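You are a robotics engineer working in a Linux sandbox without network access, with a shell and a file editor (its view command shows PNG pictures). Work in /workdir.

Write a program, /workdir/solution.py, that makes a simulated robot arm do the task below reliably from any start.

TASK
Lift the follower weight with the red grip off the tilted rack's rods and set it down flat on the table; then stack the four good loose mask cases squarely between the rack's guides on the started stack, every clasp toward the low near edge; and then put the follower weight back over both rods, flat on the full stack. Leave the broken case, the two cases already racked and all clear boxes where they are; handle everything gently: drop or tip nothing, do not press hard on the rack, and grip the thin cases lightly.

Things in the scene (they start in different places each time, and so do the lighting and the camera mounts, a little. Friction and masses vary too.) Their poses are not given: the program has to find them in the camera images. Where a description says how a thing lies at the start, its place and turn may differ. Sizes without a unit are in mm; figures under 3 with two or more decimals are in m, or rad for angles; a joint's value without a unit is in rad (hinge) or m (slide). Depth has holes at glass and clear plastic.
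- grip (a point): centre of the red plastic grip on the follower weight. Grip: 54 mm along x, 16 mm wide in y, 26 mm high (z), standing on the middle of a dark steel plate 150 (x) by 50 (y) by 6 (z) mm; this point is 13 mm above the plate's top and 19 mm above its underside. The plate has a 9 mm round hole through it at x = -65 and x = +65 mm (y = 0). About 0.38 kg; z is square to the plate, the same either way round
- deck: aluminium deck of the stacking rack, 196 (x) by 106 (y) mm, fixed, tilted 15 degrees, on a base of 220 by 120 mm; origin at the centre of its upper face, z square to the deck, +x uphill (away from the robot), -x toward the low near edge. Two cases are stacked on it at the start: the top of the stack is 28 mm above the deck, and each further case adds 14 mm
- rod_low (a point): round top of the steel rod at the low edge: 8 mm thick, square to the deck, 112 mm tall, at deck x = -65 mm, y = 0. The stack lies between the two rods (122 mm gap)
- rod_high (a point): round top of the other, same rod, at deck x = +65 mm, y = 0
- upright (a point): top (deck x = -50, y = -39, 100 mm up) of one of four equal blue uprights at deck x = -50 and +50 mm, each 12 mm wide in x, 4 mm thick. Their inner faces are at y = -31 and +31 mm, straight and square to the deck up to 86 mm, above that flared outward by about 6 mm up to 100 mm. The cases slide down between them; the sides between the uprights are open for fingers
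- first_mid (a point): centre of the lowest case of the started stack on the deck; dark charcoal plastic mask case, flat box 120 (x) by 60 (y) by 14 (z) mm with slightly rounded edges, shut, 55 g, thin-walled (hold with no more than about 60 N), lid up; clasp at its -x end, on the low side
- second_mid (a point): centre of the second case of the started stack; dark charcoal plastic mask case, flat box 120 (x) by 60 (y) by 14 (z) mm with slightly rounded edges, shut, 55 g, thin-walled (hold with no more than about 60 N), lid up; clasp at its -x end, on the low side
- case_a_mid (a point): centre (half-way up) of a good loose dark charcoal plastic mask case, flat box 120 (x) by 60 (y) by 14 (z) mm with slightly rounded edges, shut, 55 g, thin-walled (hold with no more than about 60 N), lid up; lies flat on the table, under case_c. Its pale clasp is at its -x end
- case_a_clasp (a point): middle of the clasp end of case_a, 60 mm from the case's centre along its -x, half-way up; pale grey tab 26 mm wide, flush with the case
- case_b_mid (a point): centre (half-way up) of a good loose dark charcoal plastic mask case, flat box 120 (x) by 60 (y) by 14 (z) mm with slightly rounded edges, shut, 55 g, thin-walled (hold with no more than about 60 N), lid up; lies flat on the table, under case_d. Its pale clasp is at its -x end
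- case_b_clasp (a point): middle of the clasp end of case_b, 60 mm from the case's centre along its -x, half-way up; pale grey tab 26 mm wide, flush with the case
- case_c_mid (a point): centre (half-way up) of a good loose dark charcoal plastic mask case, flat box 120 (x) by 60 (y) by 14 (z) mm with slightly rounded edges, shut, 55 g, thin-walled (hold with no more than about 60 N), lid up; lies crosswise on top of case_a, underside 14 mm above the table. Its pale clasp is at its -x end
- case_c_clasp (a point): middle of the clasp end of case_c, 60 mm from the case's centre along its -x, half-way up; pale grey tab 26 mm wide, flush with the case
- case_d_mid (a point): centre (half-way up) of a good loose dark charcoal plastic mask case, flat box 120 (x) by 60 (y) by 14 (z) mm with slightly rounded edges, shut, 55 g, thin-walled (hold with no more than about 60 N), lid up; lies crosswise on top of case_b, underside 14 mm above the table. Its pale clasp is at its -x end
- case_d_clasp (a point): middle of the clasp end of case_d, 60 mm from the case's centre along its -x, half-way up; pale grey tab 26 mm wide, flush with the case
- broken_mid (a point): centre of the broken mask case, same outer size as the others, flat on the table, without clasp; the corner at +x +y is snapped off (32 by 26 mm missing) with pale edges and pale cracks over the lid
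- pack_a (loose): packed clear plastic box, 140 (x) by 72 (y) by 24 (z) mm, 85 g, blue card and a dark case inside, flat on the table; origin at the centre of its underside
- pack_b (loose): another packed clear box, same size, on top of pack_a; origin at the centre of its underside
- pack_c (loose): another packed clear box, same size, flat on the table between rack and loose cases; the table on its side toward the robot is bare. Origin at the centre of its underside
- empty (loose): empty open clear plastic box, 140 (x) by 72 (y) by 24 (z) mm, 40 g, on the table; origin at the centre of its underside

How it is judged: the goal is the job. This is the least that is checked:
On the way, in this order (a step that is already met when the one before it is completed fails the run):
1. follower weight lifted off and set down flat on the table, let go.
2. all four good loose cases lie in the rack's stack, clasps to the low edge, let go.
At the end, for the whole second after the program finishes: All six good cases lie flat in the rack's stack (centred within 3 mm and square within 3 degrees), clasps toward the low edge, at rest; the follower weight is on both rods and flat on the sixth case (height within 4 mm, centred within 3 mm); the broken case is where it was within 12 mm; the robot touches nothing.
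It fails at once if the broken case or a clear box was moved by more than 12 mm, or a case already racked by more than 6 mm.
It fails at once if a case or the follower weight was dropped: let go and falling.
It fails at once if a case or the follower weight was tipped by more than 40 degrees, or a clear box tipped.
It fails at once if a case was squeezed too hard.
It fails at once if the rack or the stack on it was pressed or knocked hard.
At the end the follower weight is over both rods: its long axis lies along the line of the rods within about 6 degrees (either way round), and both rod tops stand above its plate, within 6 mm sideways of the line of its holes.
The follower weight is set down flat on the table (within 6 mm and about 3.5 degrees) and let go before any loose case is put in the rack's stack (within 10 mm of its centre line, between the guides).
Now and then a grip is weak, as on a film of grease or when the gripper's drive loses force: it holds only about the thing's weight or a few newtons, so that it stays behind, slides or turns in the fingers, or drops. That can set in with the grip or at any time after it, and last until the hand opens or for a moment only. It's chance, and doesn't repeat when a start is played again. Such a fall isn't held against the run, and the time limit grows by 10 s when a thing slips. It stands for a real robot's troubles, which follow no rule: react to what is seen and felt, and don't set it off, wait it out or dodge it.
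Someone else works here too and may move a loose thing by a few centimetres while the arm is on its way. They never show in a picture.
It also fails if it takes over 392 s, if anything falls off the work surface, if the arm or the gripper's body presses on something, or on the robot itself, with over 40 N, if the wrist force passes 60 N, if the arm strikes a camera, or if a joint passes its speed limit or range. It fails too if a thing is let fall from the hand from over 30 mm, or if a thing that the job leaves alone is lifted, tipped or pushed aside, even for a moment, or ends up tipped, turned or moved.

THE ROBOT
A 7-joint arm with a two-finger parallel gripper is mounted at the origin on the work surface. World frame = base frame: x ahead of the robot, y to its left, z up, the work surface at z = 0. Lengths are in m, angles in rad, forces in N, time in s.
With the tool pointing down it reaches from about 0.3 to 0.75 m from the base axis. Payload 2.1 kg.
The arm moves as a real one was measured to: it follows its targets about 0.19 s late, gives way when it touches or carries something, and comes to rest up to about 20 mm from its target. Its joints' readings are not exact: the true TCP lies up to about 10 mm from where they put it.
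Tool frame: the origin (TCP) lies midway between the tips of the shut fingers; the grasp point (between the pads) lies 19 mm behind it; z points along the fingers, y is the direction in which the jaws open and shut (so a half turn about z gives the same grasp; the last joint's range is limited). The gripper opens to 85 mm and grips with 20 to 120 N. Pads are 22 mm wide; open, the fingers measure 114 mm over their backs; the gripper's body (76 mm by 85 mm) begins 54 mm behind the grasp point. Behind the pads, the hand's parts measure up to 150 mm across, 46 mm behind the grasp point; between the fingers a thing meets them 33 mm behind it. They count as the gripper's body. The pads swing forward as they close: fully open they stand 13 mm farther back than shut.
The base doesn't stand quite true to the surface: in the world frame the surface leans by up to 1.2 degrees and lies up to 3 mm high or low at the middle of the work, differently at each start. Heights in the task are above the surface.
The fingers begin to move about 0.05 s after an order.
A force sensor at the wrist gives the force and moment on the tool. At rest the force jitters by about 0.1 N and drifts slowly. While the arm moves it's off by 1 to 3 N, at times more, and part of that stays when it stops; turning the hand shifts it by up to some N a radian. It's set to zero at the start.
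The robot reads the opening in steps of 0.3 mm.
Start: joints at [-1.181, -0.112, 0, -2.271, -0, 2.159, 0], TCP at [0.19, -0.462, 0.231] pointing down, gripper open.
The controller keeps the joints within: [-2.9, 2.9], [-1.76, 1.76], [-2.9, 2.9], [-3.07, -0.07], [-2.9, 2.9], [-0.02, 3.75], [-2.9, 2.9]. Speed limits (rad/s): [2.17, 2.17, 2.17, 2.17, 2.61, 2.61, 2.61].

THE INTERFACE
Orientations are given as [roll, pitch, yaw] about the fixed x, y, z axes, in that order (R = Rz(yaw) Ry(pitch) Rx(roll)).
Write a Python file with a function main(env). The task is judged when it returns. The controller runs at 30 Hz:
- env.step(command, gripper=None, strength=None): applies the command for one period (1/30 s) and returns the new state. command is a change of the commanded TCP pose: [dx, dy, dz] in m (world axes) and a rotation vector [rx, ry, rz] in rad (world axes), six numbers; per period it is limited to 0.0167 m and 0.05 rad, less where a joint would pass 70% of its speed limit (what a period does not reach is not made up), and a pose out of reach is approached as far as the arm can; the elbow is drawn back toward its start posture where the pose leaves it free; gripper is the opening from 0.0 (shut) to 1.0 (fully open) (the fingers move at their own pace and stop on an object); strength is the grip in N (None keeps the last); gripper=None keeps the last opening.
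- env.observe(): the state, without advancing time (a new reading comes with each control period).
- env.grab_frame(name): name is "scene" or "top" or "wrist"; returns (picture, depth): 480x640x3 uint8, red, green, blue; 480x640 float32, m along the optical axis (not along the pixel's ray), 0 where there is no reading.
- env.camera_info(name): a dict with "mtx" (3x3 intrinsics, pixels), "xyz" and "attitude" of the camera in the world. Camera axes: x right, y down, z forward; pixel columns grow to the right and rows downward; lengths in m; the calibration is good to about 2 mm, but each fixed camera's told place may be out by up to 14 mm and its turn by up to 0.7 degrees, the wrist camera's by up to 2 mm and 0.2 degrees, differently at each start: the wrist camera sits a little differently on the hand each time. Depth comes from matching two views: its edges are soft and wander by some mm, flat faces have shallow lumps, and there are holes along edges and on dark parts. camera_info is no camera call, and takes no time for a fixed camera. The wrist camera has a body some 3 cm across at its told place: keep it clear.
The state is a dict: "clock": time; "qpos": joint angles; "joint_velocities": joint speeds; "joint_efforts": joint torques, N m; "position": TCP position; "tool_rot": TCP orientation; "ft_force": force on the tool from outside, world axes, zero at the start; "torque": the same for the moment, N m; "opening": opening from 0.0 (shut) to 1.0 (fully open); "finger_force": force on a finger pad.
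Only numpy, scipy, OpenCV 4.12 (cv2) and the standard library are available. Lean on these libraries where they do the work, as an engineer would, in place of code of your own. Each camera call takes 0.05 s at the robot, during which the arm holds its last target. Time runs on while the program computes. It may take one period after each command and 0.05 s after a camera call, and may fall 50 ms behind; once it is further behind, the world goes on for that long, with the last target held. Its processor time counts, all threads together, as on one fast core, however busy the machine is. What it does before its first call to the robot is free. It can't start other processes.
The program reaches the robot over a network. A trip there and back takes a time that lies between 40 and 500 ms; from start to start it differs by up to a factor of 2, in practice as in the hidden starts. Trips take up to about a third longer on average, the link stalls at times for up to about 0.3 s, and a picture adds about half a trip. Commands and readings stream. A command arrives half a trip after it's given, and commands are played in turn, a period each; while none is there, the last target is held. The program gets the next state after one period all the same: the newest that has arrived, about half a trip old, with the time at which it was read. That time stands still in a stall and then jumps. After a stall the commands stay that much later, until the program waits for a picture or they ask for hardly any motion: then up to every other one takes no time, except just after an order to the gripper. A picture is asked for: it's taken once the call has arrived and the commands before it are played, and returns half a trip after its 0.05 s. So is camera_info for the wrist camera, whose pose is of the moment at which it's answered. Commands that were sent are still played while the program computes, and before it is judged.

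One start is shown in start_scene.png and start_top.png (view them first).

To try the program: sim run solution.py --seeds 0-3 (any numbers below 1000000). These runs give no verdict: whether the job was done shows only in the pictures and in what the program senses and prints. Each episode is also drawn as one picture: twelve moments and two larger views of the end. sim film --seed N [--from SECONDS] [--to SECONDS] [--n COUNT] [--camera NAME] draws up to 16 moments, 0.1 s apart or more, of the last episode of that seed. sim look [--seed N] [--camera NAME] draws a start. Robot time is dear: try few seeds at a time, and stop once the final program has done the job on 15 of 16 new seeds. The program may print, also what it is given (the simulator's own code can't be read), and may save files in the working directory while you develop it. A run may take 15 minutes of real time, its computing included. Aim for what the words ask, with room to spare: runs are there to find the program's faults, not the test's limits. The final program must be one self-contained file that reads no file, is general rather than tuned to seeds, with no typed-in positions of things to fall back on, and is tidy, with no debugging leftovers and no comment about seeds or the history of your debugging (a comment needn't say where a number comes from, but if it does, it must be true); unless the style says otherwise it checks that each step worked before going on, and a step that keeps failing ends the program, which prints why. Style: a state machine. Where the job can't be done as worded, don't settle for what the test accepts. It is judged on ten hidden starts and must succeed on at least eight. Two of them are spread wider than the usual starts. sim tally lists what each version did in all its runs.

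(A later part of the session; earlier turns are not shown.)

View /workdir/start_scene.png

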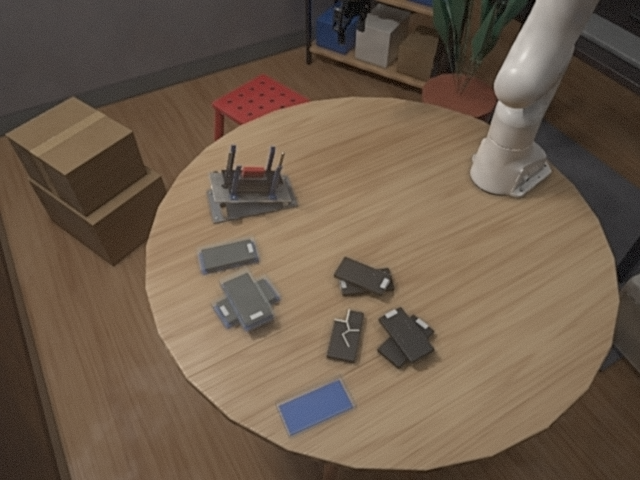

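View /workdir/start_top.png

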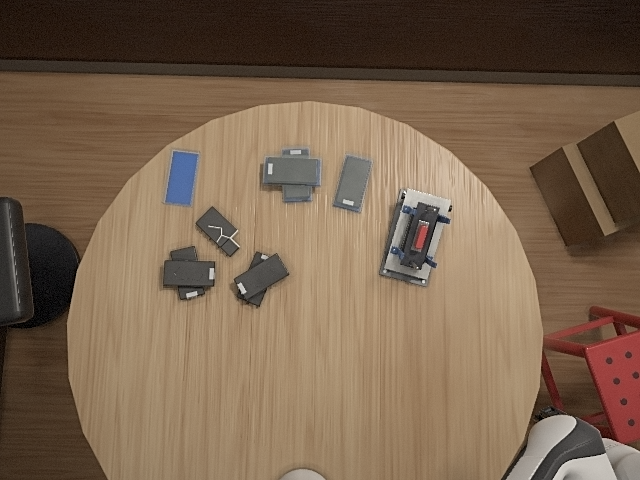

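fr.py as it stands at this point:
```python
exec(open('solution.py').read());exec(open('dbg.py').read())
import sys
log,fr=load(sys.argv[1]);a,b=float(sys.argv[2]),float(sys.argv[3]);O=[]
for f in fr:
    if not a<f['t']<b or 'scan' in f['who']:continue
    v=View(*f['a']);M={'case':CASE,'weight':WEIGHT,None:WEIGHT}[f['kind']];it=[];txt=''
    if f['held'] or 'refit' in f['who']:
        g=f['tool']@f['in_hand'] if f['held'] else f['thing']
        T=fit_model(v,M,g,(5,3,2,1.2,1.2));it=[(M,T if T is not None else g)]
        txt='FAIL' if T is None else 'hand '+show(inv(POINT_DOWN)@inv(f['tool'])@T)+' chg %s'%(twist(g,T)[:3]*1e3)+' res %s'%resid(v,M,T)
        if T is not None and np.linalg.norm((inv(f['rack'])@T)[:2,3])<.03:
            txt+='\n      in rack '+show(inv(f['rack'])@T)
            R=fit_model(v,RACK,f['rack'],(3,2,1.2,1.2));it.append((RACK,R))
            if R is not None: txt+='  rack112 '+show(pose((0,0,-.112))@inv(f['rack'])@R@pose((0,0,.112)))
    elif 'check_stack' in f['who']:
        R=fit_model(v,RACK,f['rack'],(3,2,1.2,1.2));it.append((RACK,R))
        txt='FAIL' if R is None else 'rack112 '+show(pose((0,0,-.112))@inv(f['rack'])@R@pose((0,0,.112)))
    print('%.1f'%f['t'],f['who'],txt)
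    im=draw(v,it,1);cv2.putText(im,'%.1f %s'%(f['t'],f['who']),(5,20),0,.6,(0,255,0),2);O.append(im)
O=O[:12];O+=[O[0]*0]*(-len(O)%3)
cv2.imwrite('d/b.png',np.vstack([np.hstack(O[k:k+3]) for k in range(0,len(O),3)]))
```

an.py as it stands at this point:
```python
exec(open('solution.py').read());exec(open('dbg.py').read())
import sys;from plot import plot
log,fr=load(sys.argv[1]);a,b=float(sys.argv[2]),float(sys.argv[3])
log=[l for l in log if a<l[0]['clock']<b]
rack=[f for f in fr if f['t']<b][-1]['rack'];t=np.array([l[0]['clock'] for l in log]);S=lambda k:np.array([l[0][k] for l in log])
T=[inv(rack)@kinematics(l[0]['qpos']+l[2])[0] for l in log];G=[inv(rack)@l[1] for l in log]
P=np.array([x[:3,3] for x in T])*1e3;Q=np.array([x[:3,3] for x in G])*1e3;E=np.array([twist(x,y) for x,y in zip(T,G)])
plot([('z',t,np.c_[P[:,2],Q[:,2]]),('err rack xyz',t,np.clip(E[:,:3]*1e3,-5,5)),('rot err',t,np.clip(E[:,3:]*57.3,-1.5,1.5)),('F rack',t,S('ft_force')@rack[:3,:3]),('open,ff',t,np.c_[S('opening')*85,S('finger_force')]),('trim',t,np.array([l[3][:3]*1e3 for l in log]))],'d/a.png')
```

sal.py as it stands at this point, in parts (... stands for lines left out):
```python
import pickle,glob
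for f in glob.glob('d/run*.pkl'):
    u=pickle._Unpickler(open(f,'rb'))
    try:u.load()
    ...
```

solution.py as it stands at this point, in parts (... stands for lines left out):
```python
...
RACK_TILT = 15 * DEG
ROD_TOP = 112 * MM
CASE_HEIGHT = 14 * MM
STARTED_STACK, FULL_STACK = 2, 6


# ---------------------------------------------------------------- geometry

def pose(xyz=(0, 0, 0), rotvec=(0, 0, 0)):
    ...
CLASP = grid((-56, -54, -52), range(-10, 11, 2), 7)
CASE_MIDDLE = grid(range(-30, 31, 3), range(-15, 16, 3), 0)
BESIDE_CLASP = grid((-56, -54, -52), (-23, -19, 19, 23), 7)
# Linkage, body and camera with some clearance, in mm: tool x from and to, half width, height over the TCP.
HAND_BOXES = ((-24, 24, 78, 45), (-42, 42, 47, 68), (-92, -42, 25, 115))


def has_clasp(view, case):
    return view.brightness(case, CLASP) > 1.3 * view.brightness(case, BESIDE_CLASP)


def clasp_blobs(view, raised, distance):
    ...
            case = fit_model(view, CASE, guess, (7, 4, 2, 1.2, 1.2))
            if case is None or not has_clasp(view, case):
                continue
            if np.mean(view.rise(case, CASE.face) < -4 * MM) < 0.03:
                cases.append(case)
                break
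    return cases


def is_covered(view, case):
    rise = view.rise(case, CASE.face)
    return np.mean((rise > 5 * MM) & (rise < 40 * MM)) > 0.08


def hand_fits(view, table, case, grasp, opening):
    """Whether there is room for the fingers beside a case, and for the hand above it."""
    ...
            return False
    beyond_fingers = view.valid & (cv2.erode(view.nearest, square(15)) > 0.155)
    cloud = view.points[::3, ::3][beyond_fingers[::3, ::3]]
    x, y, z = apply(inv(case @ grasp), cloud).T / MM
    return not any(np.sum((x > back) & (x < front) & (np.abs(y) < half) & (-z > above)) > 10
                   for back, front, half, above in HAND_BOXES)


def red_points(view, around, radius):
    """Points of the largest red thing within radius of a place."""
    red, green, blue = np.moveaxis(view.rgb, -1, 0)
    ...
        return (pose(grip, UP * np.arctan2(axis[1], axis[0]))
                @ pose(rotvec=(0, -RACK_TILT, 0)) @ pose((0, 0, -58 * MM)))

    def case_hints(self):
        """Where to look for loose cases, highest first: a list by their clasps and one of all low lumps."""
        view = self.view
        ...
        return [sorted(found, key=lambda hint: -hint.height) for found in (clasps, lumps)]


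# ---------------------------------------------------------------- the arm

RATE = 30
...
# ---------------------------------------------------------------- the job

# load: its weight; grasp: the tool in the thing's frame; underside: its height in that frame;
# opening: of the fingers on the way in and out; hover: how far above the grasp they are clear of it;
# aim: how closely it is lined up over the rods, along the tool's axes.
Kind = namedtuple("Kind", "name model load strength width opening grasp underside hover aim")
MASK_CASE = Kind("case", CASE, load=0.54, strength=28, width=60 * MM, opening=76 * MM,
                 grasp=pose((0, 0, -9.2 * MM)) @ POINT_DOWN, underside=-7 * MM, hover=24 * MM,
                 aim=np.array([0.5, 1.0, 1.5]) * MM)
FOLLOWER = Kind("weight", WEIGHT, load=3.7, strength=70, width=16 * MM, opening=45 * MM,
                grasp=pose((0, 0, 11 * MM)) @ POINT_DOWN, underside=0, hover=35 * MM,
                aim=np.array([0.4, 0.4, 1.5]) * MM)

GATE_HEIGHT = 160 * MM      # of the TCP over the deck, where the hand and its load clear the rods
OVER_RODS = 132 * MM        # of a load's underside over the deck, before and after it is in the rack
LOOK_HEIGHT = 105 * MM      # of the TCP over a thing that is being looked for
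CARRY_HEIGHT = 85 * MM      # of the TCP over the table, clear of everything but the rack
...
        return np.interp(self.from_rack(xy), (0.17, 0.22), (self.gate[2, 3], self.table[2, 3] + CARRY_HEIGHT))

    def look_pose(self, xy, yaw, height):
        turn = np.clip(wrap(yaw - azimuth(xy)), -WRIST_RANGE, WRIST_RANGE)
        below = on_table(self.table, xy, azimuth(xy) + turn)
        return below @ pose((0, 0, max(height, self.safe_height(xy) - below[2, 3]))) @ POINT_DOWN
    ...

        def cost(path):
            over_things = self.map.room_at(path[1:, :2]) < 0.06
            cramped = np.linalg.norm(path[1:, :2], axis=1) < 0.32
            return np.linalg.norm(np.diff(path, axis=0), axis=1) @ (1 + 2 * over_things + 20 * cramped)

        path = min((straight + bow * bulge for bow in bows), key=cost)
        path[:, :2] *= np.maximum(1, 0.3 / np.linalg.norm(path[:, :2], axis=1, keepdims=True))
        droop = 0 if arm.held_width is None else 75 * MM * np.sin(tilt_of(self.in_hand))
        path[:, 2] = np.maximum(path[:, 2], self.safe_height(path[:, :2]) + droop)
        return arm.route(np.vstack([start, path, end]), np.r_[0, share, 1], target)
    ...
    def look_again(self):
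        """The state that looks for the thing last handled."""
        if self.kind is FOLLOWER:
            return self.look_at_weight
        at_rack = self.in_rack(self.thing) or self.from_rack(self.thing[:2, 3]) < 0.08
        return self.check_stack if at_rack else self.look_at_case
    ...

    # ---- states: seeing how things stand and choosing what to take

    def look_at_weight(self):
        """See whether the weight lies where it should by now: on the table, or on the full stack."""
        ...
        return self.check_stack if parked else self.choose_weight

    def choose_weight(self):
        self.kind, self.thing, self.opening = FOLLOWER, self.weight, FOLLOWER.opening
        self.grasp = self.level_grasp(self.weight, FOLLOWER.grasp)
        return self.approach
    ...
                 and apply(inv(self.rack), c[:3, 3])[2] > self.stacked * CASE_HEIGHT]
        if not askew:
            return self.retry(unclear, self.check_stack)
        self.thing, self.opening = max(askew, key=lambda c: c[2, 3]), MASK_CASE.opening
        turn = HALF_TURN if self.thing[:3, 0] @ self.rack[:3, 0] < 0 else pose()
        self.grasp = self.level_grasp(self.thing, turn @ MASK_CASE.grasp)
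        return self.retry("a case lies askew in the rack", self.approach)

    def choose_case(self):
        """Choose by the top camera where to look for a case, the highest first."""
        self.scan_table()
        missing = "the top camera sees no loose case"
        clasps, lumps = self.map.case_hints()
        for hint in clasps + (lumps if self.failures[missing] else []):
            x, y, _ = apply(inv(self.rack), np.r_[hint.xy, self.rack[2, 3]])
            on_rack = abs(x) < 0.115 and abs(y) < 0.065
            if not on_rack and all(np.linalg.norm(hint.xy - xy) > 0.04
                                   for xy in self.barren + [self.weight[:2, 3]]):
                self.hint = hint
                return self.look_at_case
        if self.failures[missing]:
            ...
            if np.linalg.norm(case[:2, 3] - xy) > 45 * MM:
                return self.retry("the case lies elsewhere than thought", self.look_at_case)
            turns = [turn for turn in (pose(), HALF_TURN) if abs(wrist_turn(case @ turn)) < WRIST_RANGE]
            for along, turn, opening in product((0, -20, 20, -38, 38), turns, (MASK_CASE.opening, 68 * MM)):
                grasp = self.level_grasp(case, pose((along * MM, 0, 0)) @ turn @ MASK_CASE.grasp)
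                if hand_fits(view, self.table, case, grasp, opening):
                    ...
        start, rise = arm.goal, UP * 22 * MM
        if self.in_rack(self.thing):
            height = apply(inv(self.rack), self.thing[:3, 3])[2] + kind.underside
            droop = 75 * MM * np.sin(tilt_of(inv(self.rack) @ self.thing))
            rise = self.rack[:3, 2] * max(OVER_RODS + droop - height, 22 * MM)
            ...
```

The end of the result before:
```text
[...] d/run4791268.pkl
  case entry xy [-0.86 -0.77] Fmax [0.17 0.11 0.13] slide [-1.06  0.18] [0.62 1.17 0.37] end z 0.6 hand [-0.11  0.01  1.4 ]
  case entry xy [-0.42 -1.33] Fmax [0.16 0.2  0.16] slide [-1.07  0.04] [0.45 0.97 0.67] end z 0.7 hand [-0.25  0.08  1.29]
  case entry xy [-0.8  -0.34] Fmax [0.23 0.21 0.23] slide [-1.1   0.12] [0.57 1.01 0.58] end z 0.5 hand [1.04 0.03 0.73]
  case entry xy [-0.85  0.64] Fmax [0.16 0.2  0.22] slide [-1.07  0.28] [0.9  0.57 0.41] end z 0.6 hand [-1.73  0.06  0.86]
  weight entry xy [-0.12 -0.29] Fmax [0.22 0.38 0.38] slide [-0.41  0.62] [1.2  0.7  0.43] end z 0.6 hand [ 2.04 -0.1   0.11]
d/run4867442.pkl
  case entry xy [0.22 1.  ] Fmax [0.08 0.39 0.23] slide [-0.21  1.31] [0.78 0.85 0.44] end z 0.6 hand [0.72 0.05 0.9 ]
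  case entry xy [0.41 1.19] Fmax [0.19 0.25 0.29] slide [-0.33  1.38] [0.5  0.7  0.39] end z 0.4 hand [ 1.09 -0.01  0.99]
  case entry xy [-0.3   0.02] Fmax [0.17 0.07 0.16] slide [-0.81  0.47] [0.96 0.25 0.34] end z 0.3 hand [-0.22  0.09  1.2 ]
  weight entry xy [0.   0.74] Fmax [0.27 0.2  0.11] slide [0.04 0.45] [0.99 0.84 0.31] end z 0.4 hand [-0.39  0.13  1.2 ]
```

```bash
cd /workdir; python3 fr.py d/run4544857.pkl 48 67 2>/dev/null| cut -c1-150; cp d/b.png d/c.png;  python3 fr.py d/run4867442.pkl 165 222 2>/dev/null | cut -c1-150; python3 an.py d/run4867442.pkl 165 230
```

View /workdir/d/b.png

View /workdir/d/c.png

View /workdir/d/a.png

```text
51.1 look_from<check_stack rack112 p [ 0.05 -0.11  0.01] rpy [ 0.06 -0.01 -0.  ]
54.5 refit_thing<approach hand p [  2.7    0.66 -22.68] rpy [ 0.57 40.04  0.06] chg [ 0.74 -0.44 -0.18] res [ 0.2   0.07 -0.17 -0.24 -0.02 -0.05 -0.15
      in rack p [-24.33  -7.86  78.4 ] rpy [ -0.47  50.03 -27.83]  rack112 p [ 0.64 -0.42  0.02] rpy [ 0.04 -0.14  0.03]
60.3 look_from<check_stack rack112 p [ 0.07 -0.09 -0.02] rpy [ 0.04 -0.02  0.  ]
63.9 refit_thing<approach hand p [  2.75   0.82 -22.47] rpy [ 0.59 39.98  0.01] chg [ 0.54 -0.68 -0.11] res [ 0.2   0.07 -0.16 -0.24 -0.03 -0.07 -0.15
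      in rack p [-24.45  -8.14  78.42] rpy [ -0.45  50.03 -27.87]  rack112 p [ 0.53 -0.67  0.06] rpy [ 0.02 -0.14  0.01]
167.2 look_from<check_stack rack112 p [-0.05  0.09  0.18] rpy [-0.03 -0.16 -0.02]
167.7 choose_case<run 
170.9 look_from<stand_aside 
171.3 choose_case<run 
174.1 look_from<look_at_case 
177.3 look_from<look_at_case 
179.2 look_from<look_at_case 
181.5 look_from<check_stack rack112 p [-0.25 -0.55  0.19] rpy [-0.08 -0.12 -0.09]
182.0 choose_case<run 
186.6 look_from<look_at_case 
191.5 look_from<look_at_case 
195.9 look_from<check_stack FAIL
200.3 look_from<check_stack FAIL
204.9 look_from<check_stack FAIL
208.8 look_from<check_stack rack112 p [-1.86 -2.12 -2.22] rpy [ 0.24  0.24 -0.09]
210.8 choose_case<run 
213.7 look_from<look_at_case 
220.6 refit_thing<approach hand p [  1.23  -0.67 -15.41] rpy [0.02 0.08 0.05] chg [-1.01  1.89  0.36] res [-0.18   nan  0.01 -0.   -0.13 -0.27 -0.13 -
```

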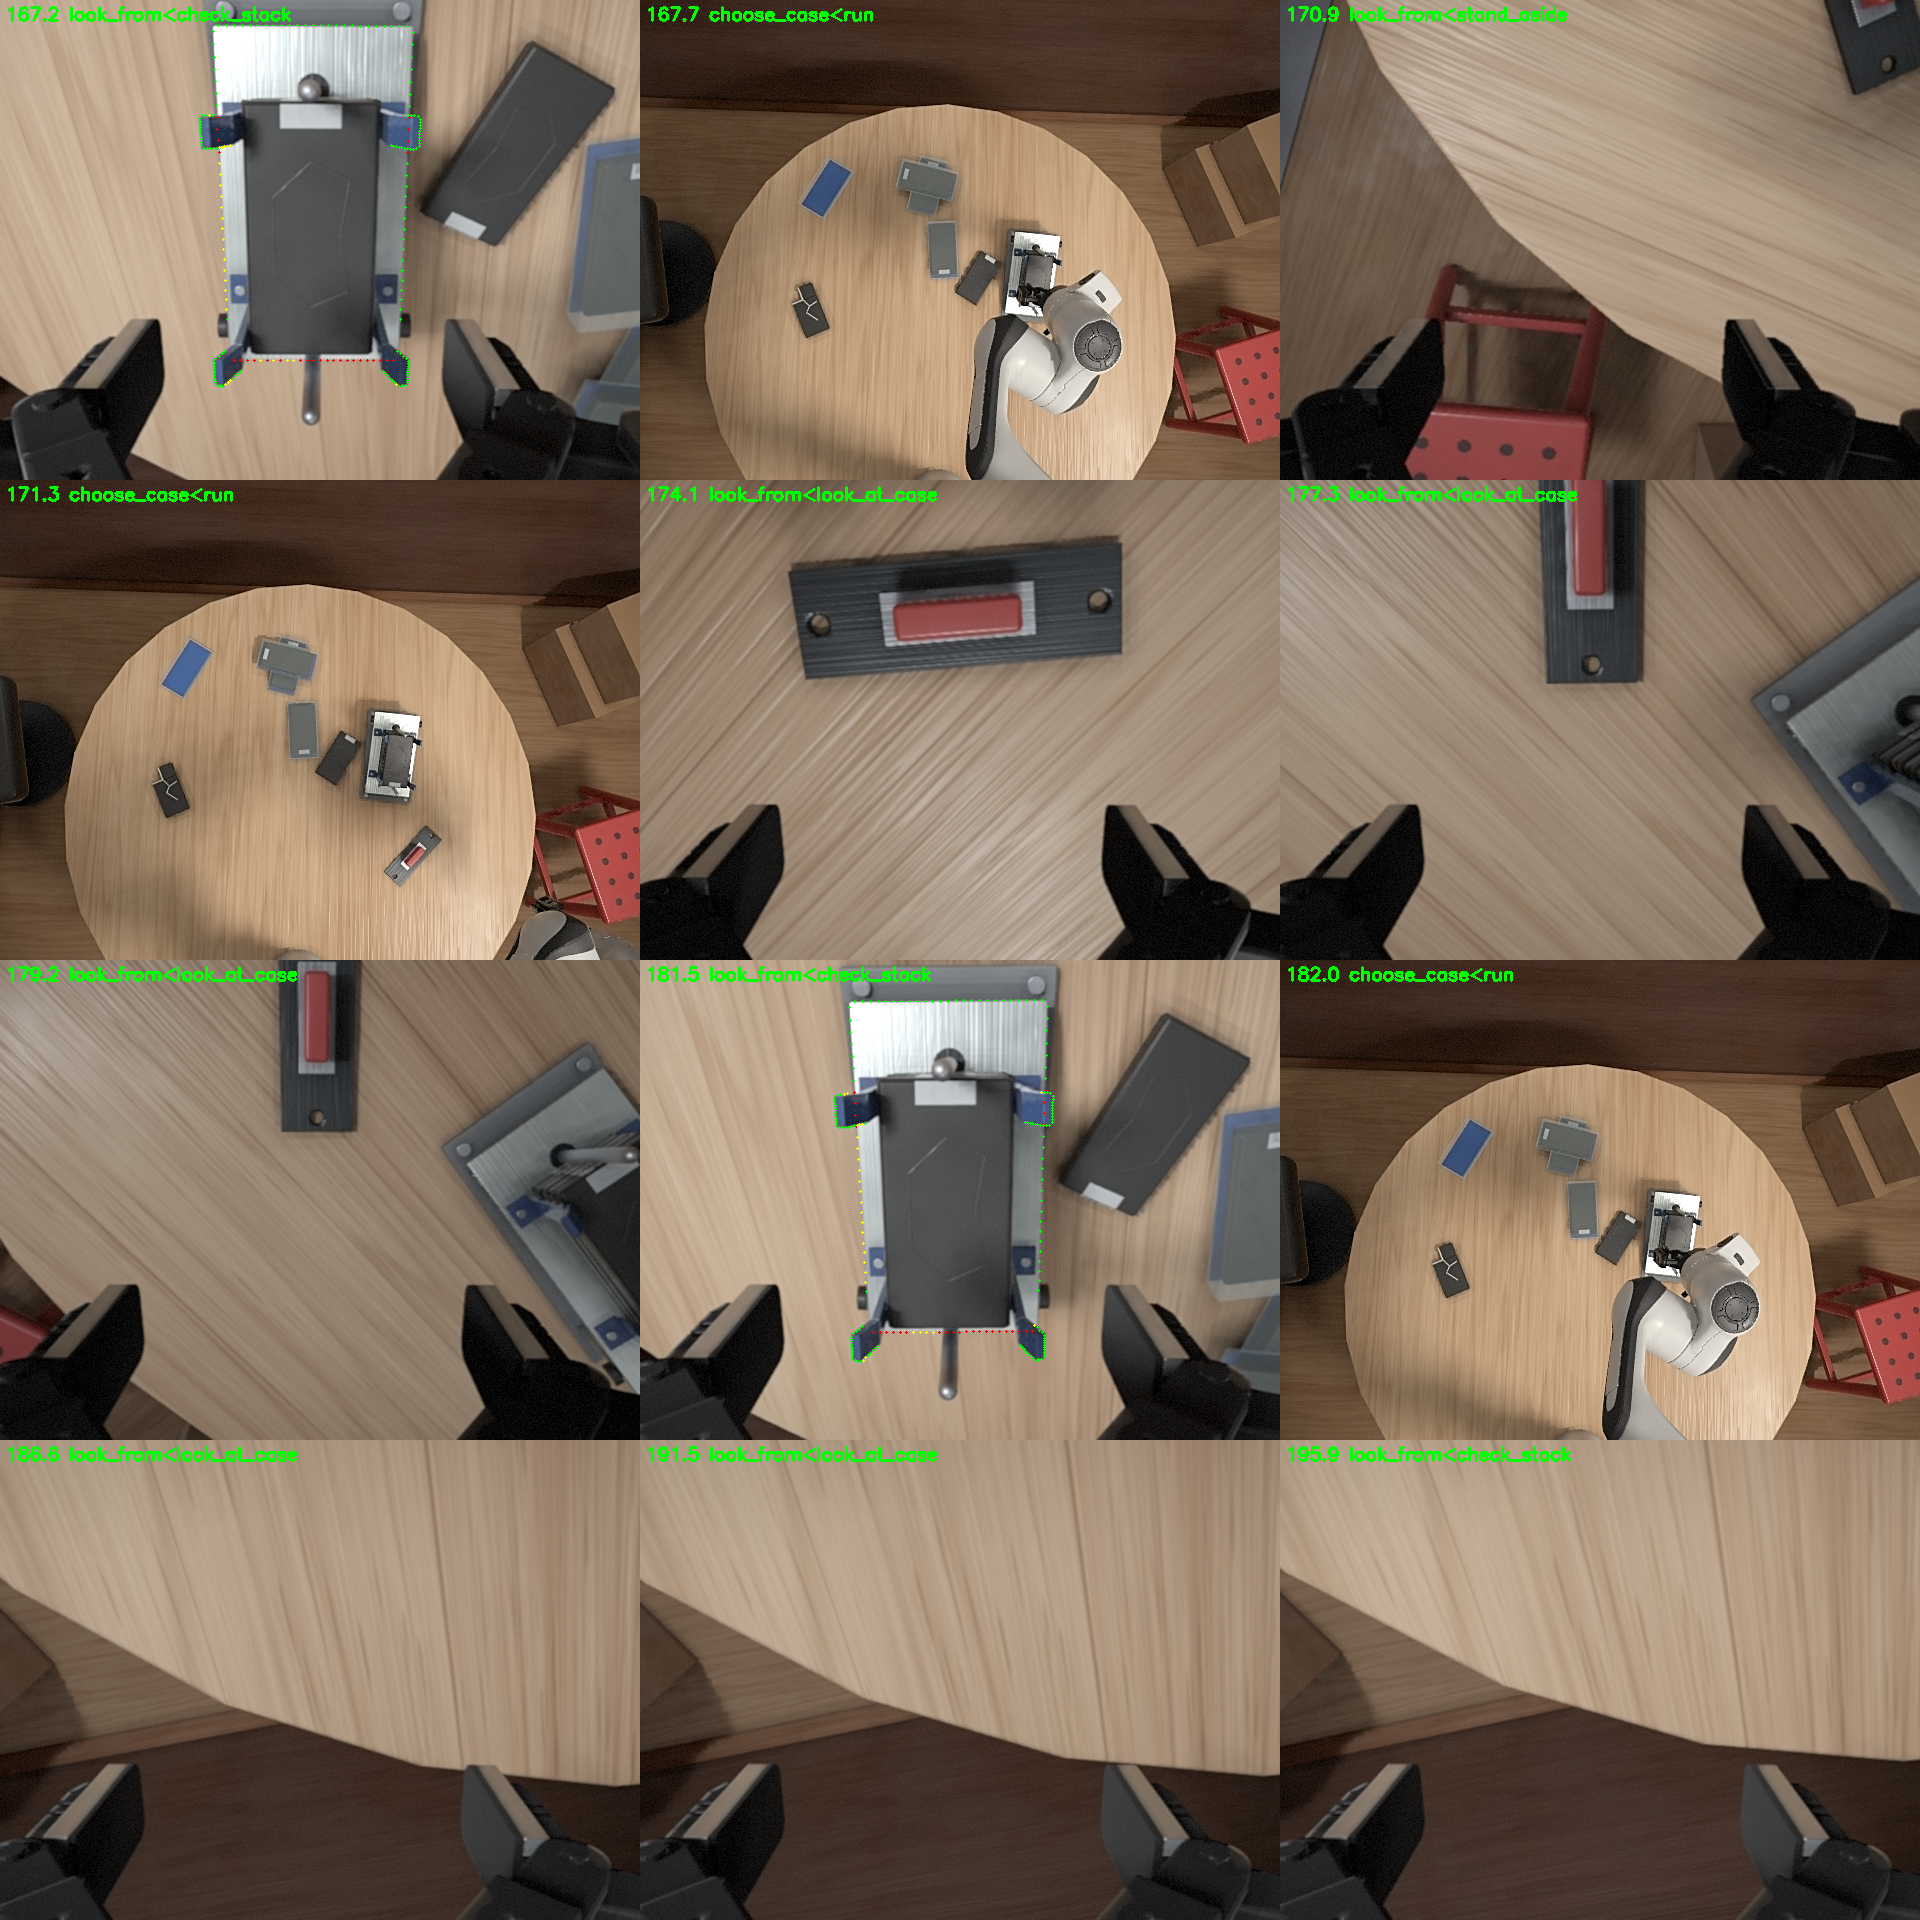

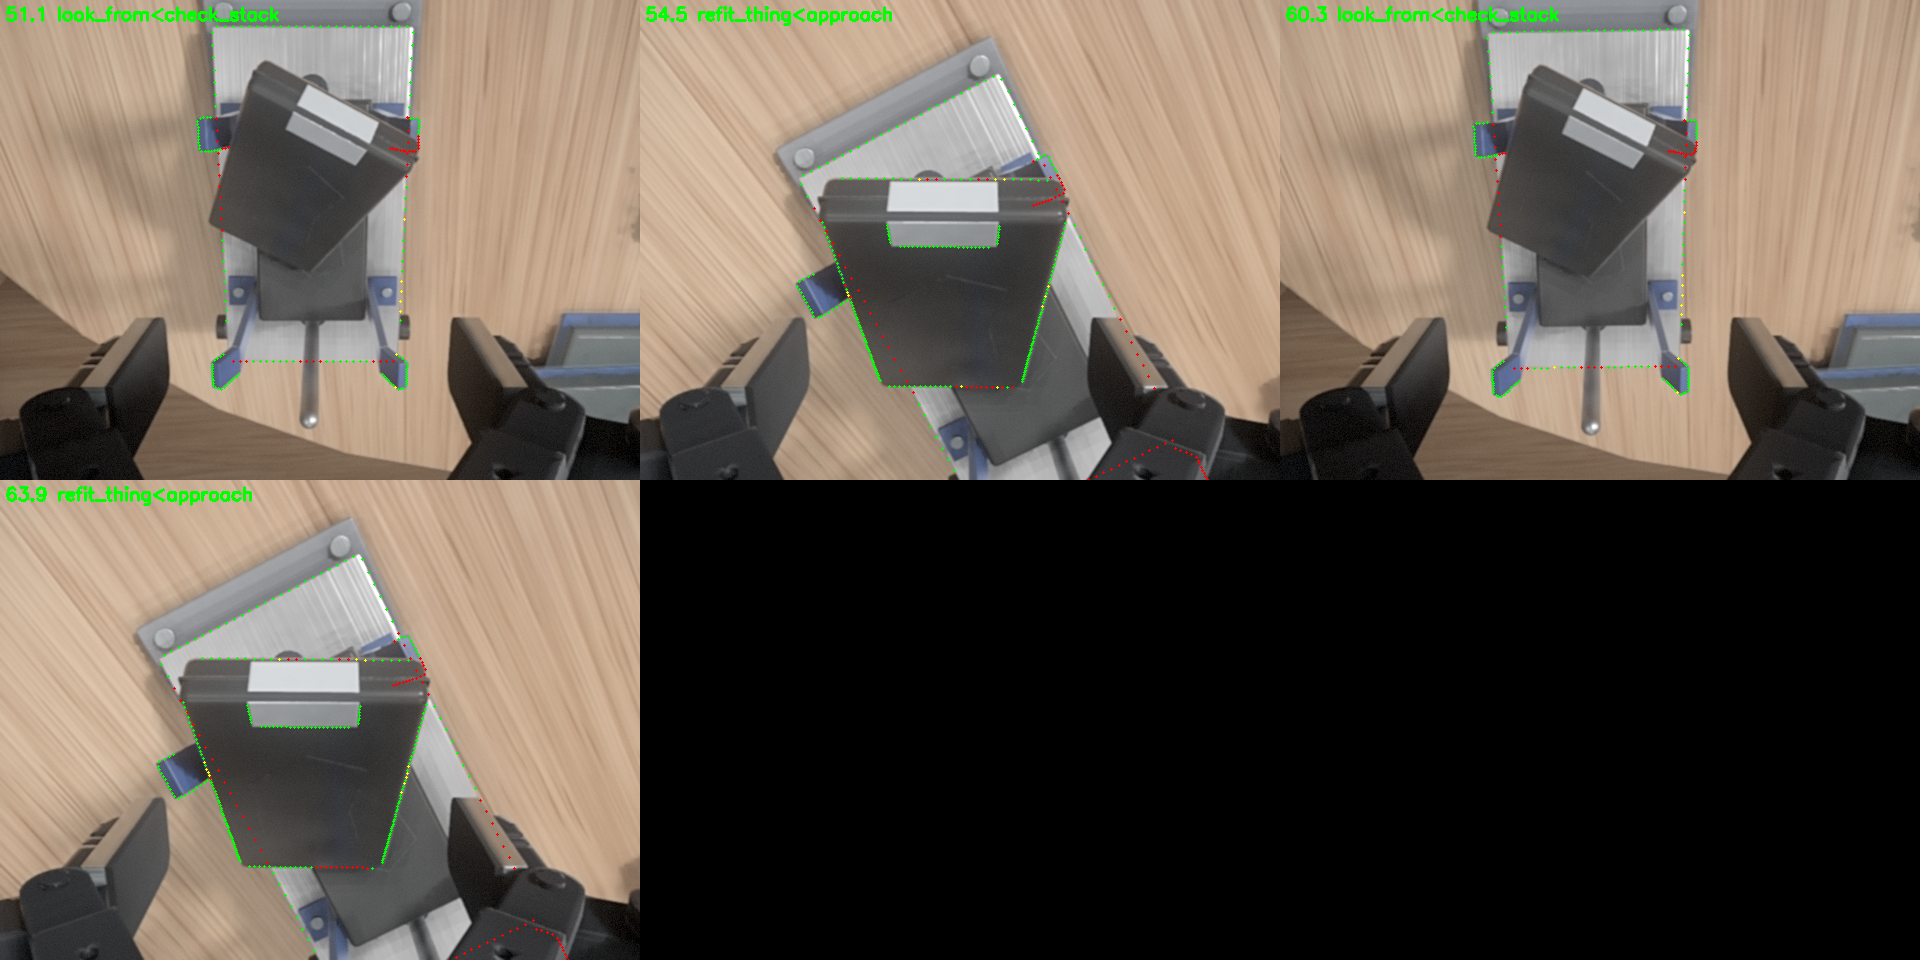

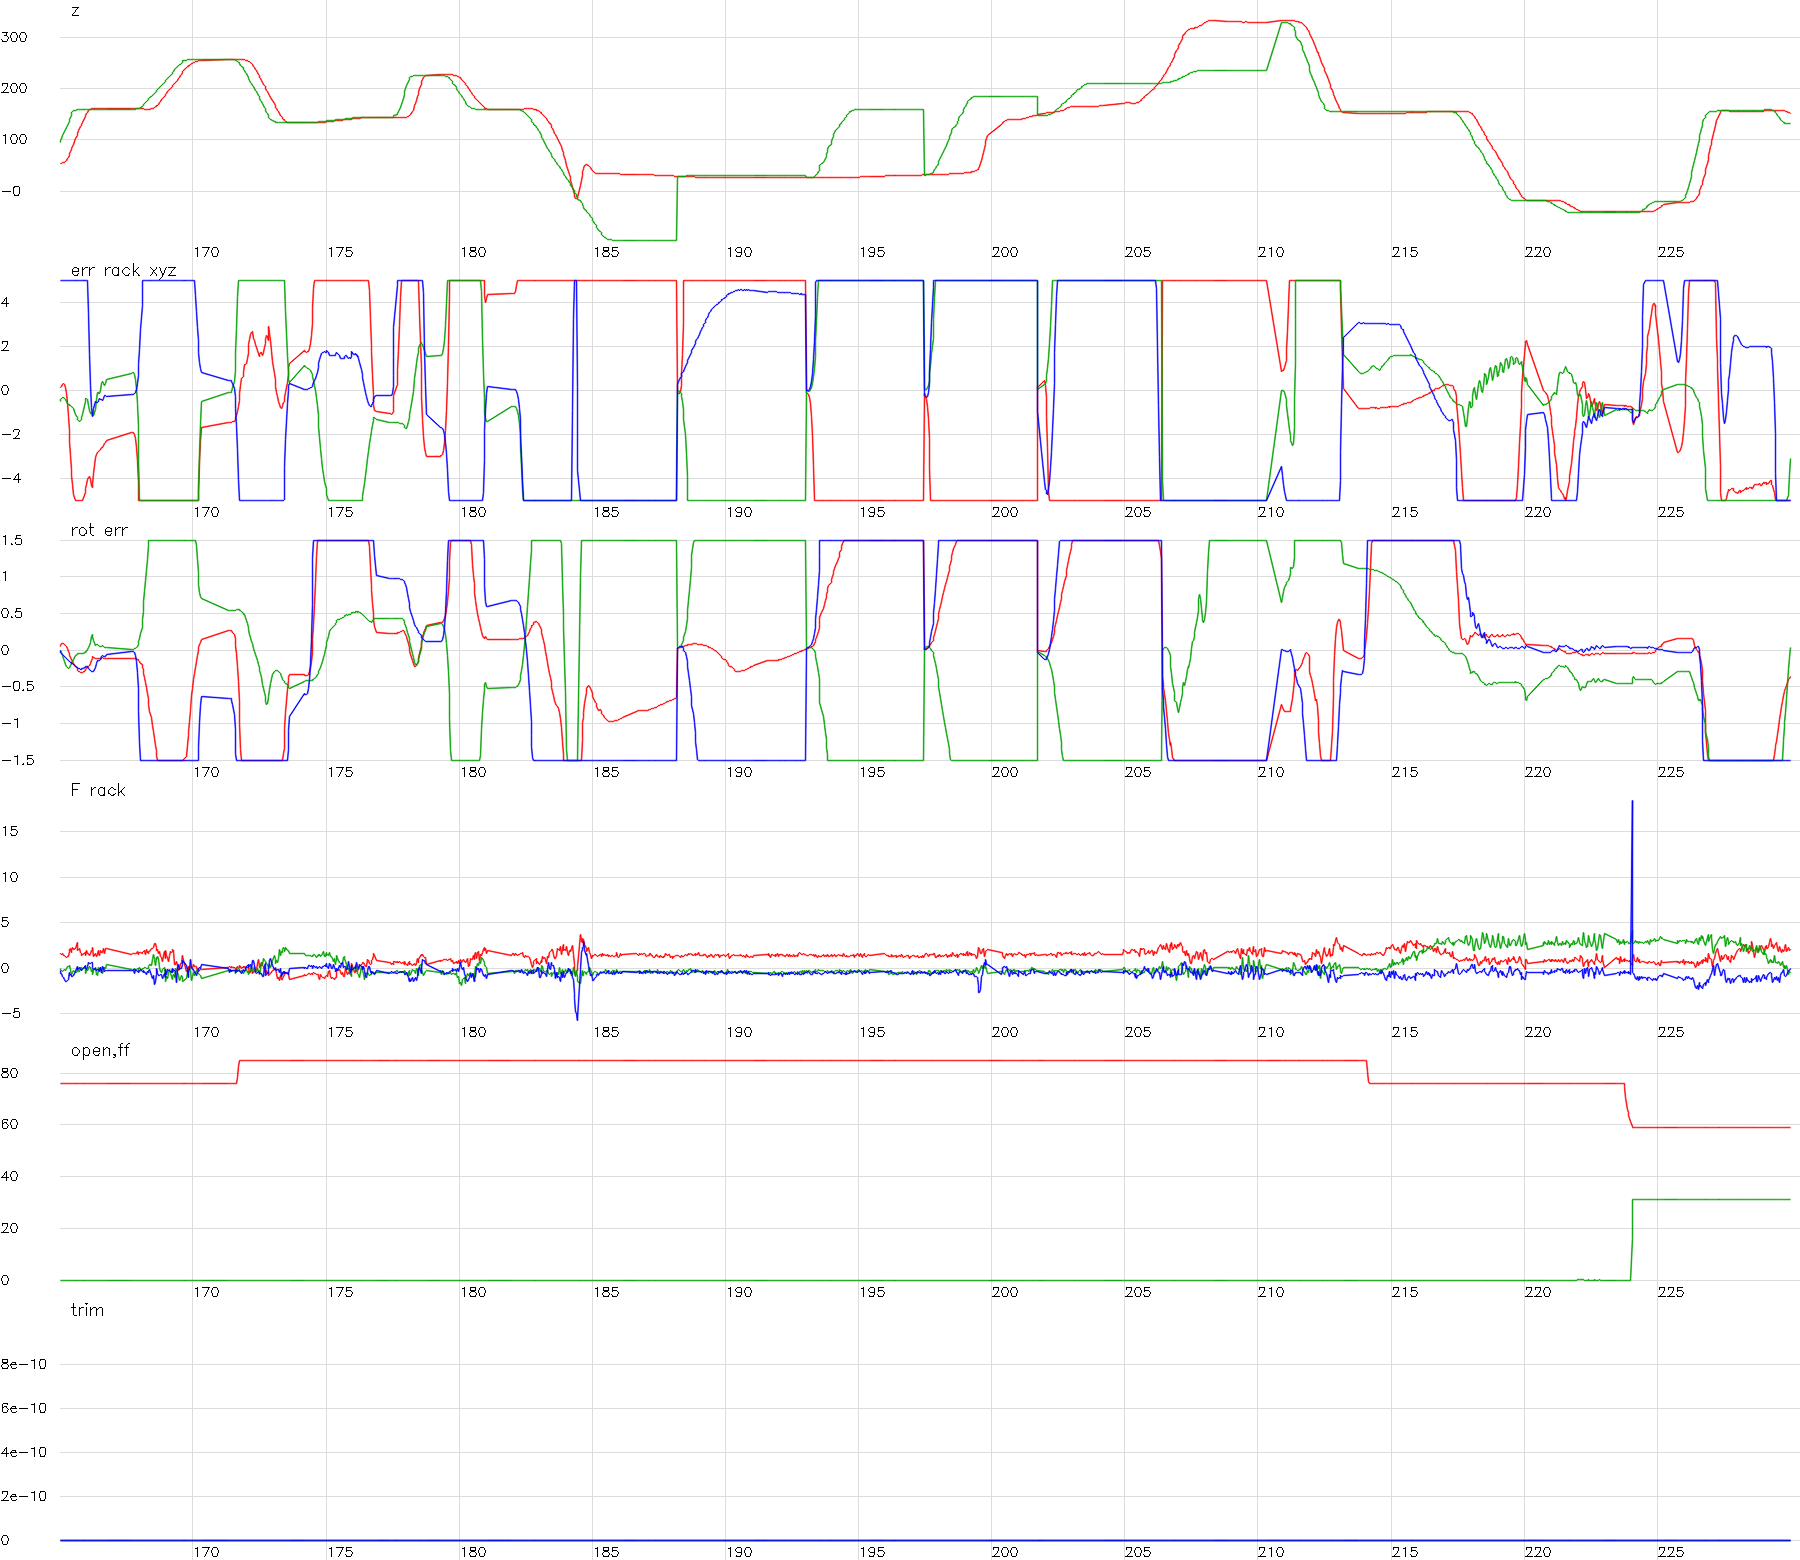

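```bash
cd /workdir; python3 - <<'E'
exec(open('ed.py').read())
between("    def case_hints(self):","# ---------------------------------------------------------------- the arm",'''    def case_hints(self, fixtures):
        """Where to look for loose cases, likeliest first: a list by their clasps, one of all low lumps.

        fixtures are (pose, half length, half width) of the things that aren't cases.
        """
        view = self.view
        raised = opened((self.height > 7 * MM) & (self.height < 75 * MM), 3) > 0
        points = view.points[raised] + np.r_[self.shift, 0]
        reach = np.linalg.norm(points[:, :2], axis=1)
        loose = (reach > REACH[0] - 0.08) & (reach < REACH[1] + 0.06)
        for frame, *half in fixtures:
            outline = inv(pose(frame[:3, 3], UP * yaw_of(frame)))
            loose &= np.any(np.abs(apply(outline, points)[:, :2]) > half, axis=1)
        raised[raised] = loose
        level = np.where(raised, self.height, 0)

        def cracked(case):
            greys = view.at(view.grey, view.project(apply(case, CASE_MIDDLE))[0])
            return np.percentile(greys, 93) > 1.5 * np.median(greys)

        clasps, lumps = [], []
        for patch in clasp_blobs(view, raised, view.camera[2, 3]):
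            middle = np.median(patch, 0)
            height = CASE_HEIGHT * max(1, round(height_over(self.table, middle) / CASE_HEIGHT))
            options = [pose(middle, UP * yaw) @ pose((54 * MM, 0, -7 * MM))
                       for yaw in np.arange(0, 360, 5) * DEG]
            levels = np.array([view.at(level, view.project(apply(o, CASE.face))[0]) for o in options])
            cover = gaussian_filter1d(np.mean(np.abs(levels - height) < 7 * MM, axis=1), 1, mode="wrap")
            case = options[cover.argmax()]
            if cover.max() > 0.25 and not cracked(case):
                clasps.append(((cover.max() > 0.75, height), Hint(case[:2, 3] + self.shift, yaw_of(case), height)))
        for blob in blobs(raised, 600):
            middle, axes = principal_axes(view.points[blob])
            case, height = pose(middle, UP * azimuth(axes[0])), np.median(level[blob])
            lumps.append(((not cracked(case), height), Hint(middle[:2] + self.shift, yaw_of(case), height)))
        return [[hint for _, hint in sorted(found, key=lambda ranked: ranked[0], reverse=True)]
                for found in (clasps, lumps)]


''')
rep("STARTED_STACK, FULL_STACK = 2, 6\n","STARTED_STACK, FULL_STACK = 2, 6\n\nREACH = (0.3, 0.76)     # from the base axis, with the tool pointing down\n")
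rep("np.maximum(1, 0.3 / np","np.maximum(1, REACH[0] / np")
rep("        turn = np.clip(wrap(yaw - azimuth(xy)), -WRIST","        xy = xy * np.clip(np.linalg.norm(xy), *REACH) / np.linalg.norm(xy)\n        turn = np.clip(wrap(yaw - azimuth(xy)), -WRIST")
between("        clasps, lumps = self.map.case_hints()","                self.hint = hint","""        clasps, lumps = self.map.case_hints([(self.rack, 0.125, 0.068), (self.weight, 0.085, 0.035)])
        for hint in clasps + (lumps if self.failures[missing] else []):
            if all(np.linalg.norm(hint.xy - xy) > 0.04 for xy in self.barren):
""")
rep("""            if np.mean(view.rise(case, CASE.face) < -4 * MM) < 0.03:
""","""            rise = view.rise(case, CASE.face)
            whole = np.mean(rise < -3 * MM) < 0.03
            if whole and height_over(table, apply(case, CASE.face)).min() > 10 * MM:
""")
between("# Linkage, body and camera","\n\ndef has_clasp",'''GUIDES = np.vstack([grid((-55, -50, -45, 45, 50, 55), (-y - 2, -y + 2, y - 2, y + 2), z)
                    for y, z in ((33, 60), (33, 72), (33, 86), (36, 93), (39, 100))]
                   + [grid((-68, -62, 62, 68), (-3, 3), z) for z in range(62, 113, 10)])
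''')
between("    x, y, z = apply(inv(case @ grasp), cloud)","def red_points(",'''    return np.sum(inside_hand(case @ grasp, cloud)) < 10


def inside_hand(tool, points, opening=None):
    """Which points the hand would hit, with some clearance; the fingers count if an opening is given."""
    x, y, z = apply(inv(tool), points).T / MM
    # Tool x from and to, |y| from and to, least height over the TCP: linkage, body, camera, fingers.
    boxes = [(-24, 24, 0, 78, 45), (-42, 42, 0, 47, 68), (-92, -42, 0, 25, 115)]
    if opening is not None:
        boxes.append((-14, 14, opening / MM / 2 - 2, opening / MM / 2 + 16, 0))
    return np.any([(x > back) & (x < front) & (np.abs(y) >= inner) & (np.abs(y) < outer) & (-z > above)
                   for back, front, inner, outer, above in boxes], axis=0)


''')
between("        self.thing, self.opening = max(askew","    def choose_case(","""        self.thing = max(askew, key=lambda c: c[2, 3])
        return self.retry("a case lies askew in the rack", self.choose_askew_case)

    def choose_askew_case(self):
        \"\"\"Choose a grip that clears the rods and uprights; the next best if one has failed.\"\"\"
        turn = HALF_TURN if self.thing[:3, 0] @ self.rack[:3, 0] < 0 else pose()
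        guides = apply(self.rack, GUIDES)
        grips = [(self.level_grasp(self.thing, pose((along * MM, 0, 0)) @ turn @ MASK_CASE.grasp), opening)
                 for along, opening in product((0, -15, 15, -30, 30, -42, 42), CASE_OPENINGS)]
        grips.sort(key=lambda grip: inside_hand(self.thing @ grip[0], guides, grip[1]).sum())
        self.grasp, self.opening = grips[2 * self.failures["the fingers didn't get around the case"]]
        return self.approach

""")
rep("turns, (MASK_CASE.opening, 68 * MM)):","turns, CASE_OPENINGS):")
rep("# opening: of the fingers on the way in and out; hover: how far above the grasp they are clear of it;","# hover: how far above the grasp the open fingers are clear of it;")
rep("width opening grasp","width grasp")
rep(" opening=76 * MM,","");rep(" opening=45 * MM,","")
rep("FOLLOWER.opening","WEIGHT_OPENING")
rep("\nGATE_HEIGHT =","CASE_OPENINGS = (76 * MM, 68 * MM)      # of the fingers on the way in and out: usual, and in a tight place\nWEIGHT_OPENING = 45 * MM\n\nGATE_HEIGHT =")
s=s.replace("75 * MM * np.sin(","0.1 * np.sin(")
rep("axis=1) < 0.32","axis=1) < 0.35")
save()
E
cat > t8.py <<'E'
exec(open('solution.py').read());exec(open('dbg.py').read())
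for n in sorted(glob.glob('d/run*.pkl')+glob.glob('old/run3[67]*.pkl')):
  log,fr=load(n);q=np.array([l[0]['qpos'] for l in log]);print(n,q.min(0),q.max(0))
  m=TableMap();W=None
  for k,f in enumerate(fr):
    v=View(*f['a'])
    if 'survey' in f['who']: m.update(v);m.shift=(fr[4]['rack']-m.rough_rack())[:2,3]
    if 'look_at_weight' in f['who']: W=find_weight(v,f['tool'][:3,3],np.array([1,0,0]))
    if 'choose_case' in f['who']:
        m.update(v);c,l=m.case_hints([(f['rack'], 0.125, 0.068), (W, 0.085, 0.035)]);print('  %.0f'%f['t'],f['stacked'],[(*np.round(h.xy*1e3).astype(int).tolist(),round(h.yaw/DEG),round(h.height*1e3)) for h in c],len(l))
    if 'look_at_case' in f['who']:
        tb=find_table(v,f['table']);print('      wrist',[(*np.round(c[:3,3]*1e3).astype(int).tolist(),round(yaw_of(c)/DEG)) for c in find_cases(v,tb,v.camera[2,3]-.02) if not is_covered(v,c)])
    if 'refit' in f['who'] and '4544857' in n and f['t']>50 and f['t']<56:
        j=Job.__new__(Job);j.rack,j.table,j.thing,j.failures=f['rack'],f['table'],f['thing'],Counter();j.choose_askew_case();print(show(j.grasp),j.opening,inside_hand(j.thing@j.grasp,apply(j.rack,GUIDES),j.opening).sum(),inside_hand(j.thing@f['grasp'],apply(j.rack,GUIDES),.076).sum())
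E
python3 t8.py
```

```text
d/run4544857.pkl [-1.18 -0.25 -0.06 -2.74 -0.2   2.16 -0.41] [ 0.22  0.66  0.24 -1.75  0.14  2.84  2.15]
  32 2 [(437, 296, 20, 28), (640, 149, -110, 28), (469, 210, -95, 14), (439, 302, -60, 14), (456, 196, -75, 14)] 3
      wrist [(642, 151, 22, -109)]
p [15.    0.   -2.11] rpy [180.   -40.14   0.  ] 0.076 0 8
d/run4763418.pkl [-1.18 -0.31 -0.35 -2.79 -0.49  2.09 -2.26] [ 0.58  0.56  0.54 -1.96  0.32  2.88  2.82]
  44 2 [(496, 351, -90, 28), (434, 179, 150, 28)] 3
      wrist [(437, 177, 29, 152)]
      wrist [(469, 48, 14, 107)]
  88 3 [(496, 351, -90, 28), (436, 174, 0, 14)] 3
      wrist [(502, 351, 28, -91)]
      wrist [(378, 4, 14, -131)]
  155 4 [(494, 345, 110, 14), (436, 174, 0, 14)] 3
      wrist [(502, 344, 14, 106)]
  184 5 [(436, 174, 0, 14)] 2
      wrist [(439, 178, 14, 0)]
d/run4791268.pkl [-1.18 -0.38 -0.44 -2.96 -0.38  1.87 -2.65] [ 0.64  0.75  0.33 -1.62  0.48  2.88  2.55]
  45 2 [(469, 348, -65, 28), (459, 114, 50, 28), (471, 345, -170, 14), (458, 107, -55, 14)] 2
      wrist [(459, 117, 24, 51)]
      wrist [(520, -40, 8, 17)]
  86 3 [(469, 348, -65, 28), (457, 107, -55, 14), (472, 344, -170, 14)] 3
      wrist [(476, 352, 28, -62)]
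      wrist [(390, -416, 1, -179)]
  156 4 [(457, 107, -55, 14), (471, 346, -170, 14)] 3
      wrist [(476, 351, 14, -174)]
  187 5 [(457, 107, -55, 14)] 2
      wrist [(460, 110, 10, -55)]
d/run4867442.pkl [-1.18 -1.24 -0.3  -2.98 -0.13  1.69 -2.75] [ 0.97  1.18  0.35 -0.46  0.25  2.92  1.51]
  31 2 [(449, 154, -165, 28), (625, 143, -170, 28), (622, 148, 70, 14)] 3
      wrist [(451, 158, 23, -167)]
      wrist [(385, -2, 9, 132)]
  69 2 [(625, 143, -170, 28), (517, -86, 150, 14), (449, 160, 40, 14), (618, 150, 75, 14)] 4
      wrist [(628, 143, 23, -169)]
      wrist [(272, 251, 10, 175)]
  118 3 [(515, -86, 150, 14), (622, 148, 70, 14), (449, 160, 40, 14)] 4
      wrist [(452, 159, 9, 39)]
  140 4 [(517, -86, 150, 14), (622, 148, 70, 14)] 3
      wrist [(623, 149, 9, 70)]
  168 5 [(517, -86, 150, 14)] 2
  171 5 [(517, -86, 150, 14)] 2
      wrist []
      wrist []
      wrist []
  182 5 [(517, -86, 150, 14)] 2
      wrist []
      wrist []
  211 5 [(515, -88, 150, 14)] 2
      wrist [(510, -206, 109, -3), (520, -86, 9, 149)]
old/run3659771.pkl [-1.18 -0.21 -0.32 -2.75 -0.27  2.16 -1.29] [ 0.5   0.68  0.32 -1.74  0.1   2.87  2.68]
  30 2 [(643, 187, 20, 28), (498, 296, 105, 28)] 3
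      wrist [(495, 291, 25, 105)]
  58 3 [(643, 188, 20, 28), (500, 297, -45, 14)] 3
      wrist [(640, 189, 24, 23)]
  85 4 [(636, 187, -135, 14), (500, 296, -45, 14)] 3
      wrist [(499, 298, 11, -43)]
  111 5 [(635, 185, -135, 14)] 2
      wrist [(635, 186, 10, -136)]
old/run3698196.pkl [-1.18 -0.26 -0.41 -2.75 -0.2   2.16 -2.15] [ 0.57  0.77  0.38 -1.61  0.47  2.91  1.37]
  30 2 [(654, 224, 120, 28), (521, 338, 160, 28), (513, 339, 60, 14)] 3
      wrist [(660, 224, 24, 118)]
  59 3 [(521, 339, 160, 28), (655, 227, -55, 14), (513, 339, 60, 14)] 3
      wrist [(530, 343, 22, 156)]
  88 4 [(513, 339, 60, 14), (653, 225, -55, 14)] 3
      wrist [(661, 229, 10, -56)]
  116 5 [(517, 336, 55, 14)] 2
      wrist [(522, 341, 7, 56)]
      wrist [(606, 221, 10, 20)]
old/run3698807.pkl [-1.18 -0.23 -0.32 -2.73 -0.25  2.16 -1.36] [ 0.53  0.74  0.31 -1.63  0.09  2.83  2.54]
  31 2 [(523, 322, -110, 28), (657, 168, 95, 28), (661, 176, -20, 14)] 3
      wrist [(654, 168, 22, 93)]
  61 3 [(523, 323, -110, 28), (659, 172, -25, 14)] 3
      wrist [(518, 320, 24, -112)]
  89 4 [(657, 172, -25, 14), (527, 323, 45, 14)] 3
      wrist [(655, 173, 9, -25)]
      wrist [(656, 172, 9, -25)]
  130 5 [(527, 324, 45, 14)] 2
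      wrist [(520, 323, 9, 48)]
old/run3759495.pkl [-1.18 -0.45 -0.68 -3.   -0.47  2.16 -1.08] [ 0.6   0.56  0.41 -1.96  0.15  2.88  2.75]
  42 2 [(479, 143, -10, 28), (505, 359, 100, 28), (565, 211, 35, 14), (482, 148, 60, 14)] 3
      wrist [(505, 360, 26, 98)]
  71 3 [(479, 142, -10, 28), (499, 355, -95, 14), (565, 211, 35, 14)] 3
      wrist [(479, 143, 23, -9)]
  98 4 [(483, 142, -135, 14), (496, 354, -95, 14)] 3
      wrist [(500, 354, 12, -94)]
  126 5 [(481, 142, -135, 14)] 2
      wrist [(480, 140, 8, -137)]
```

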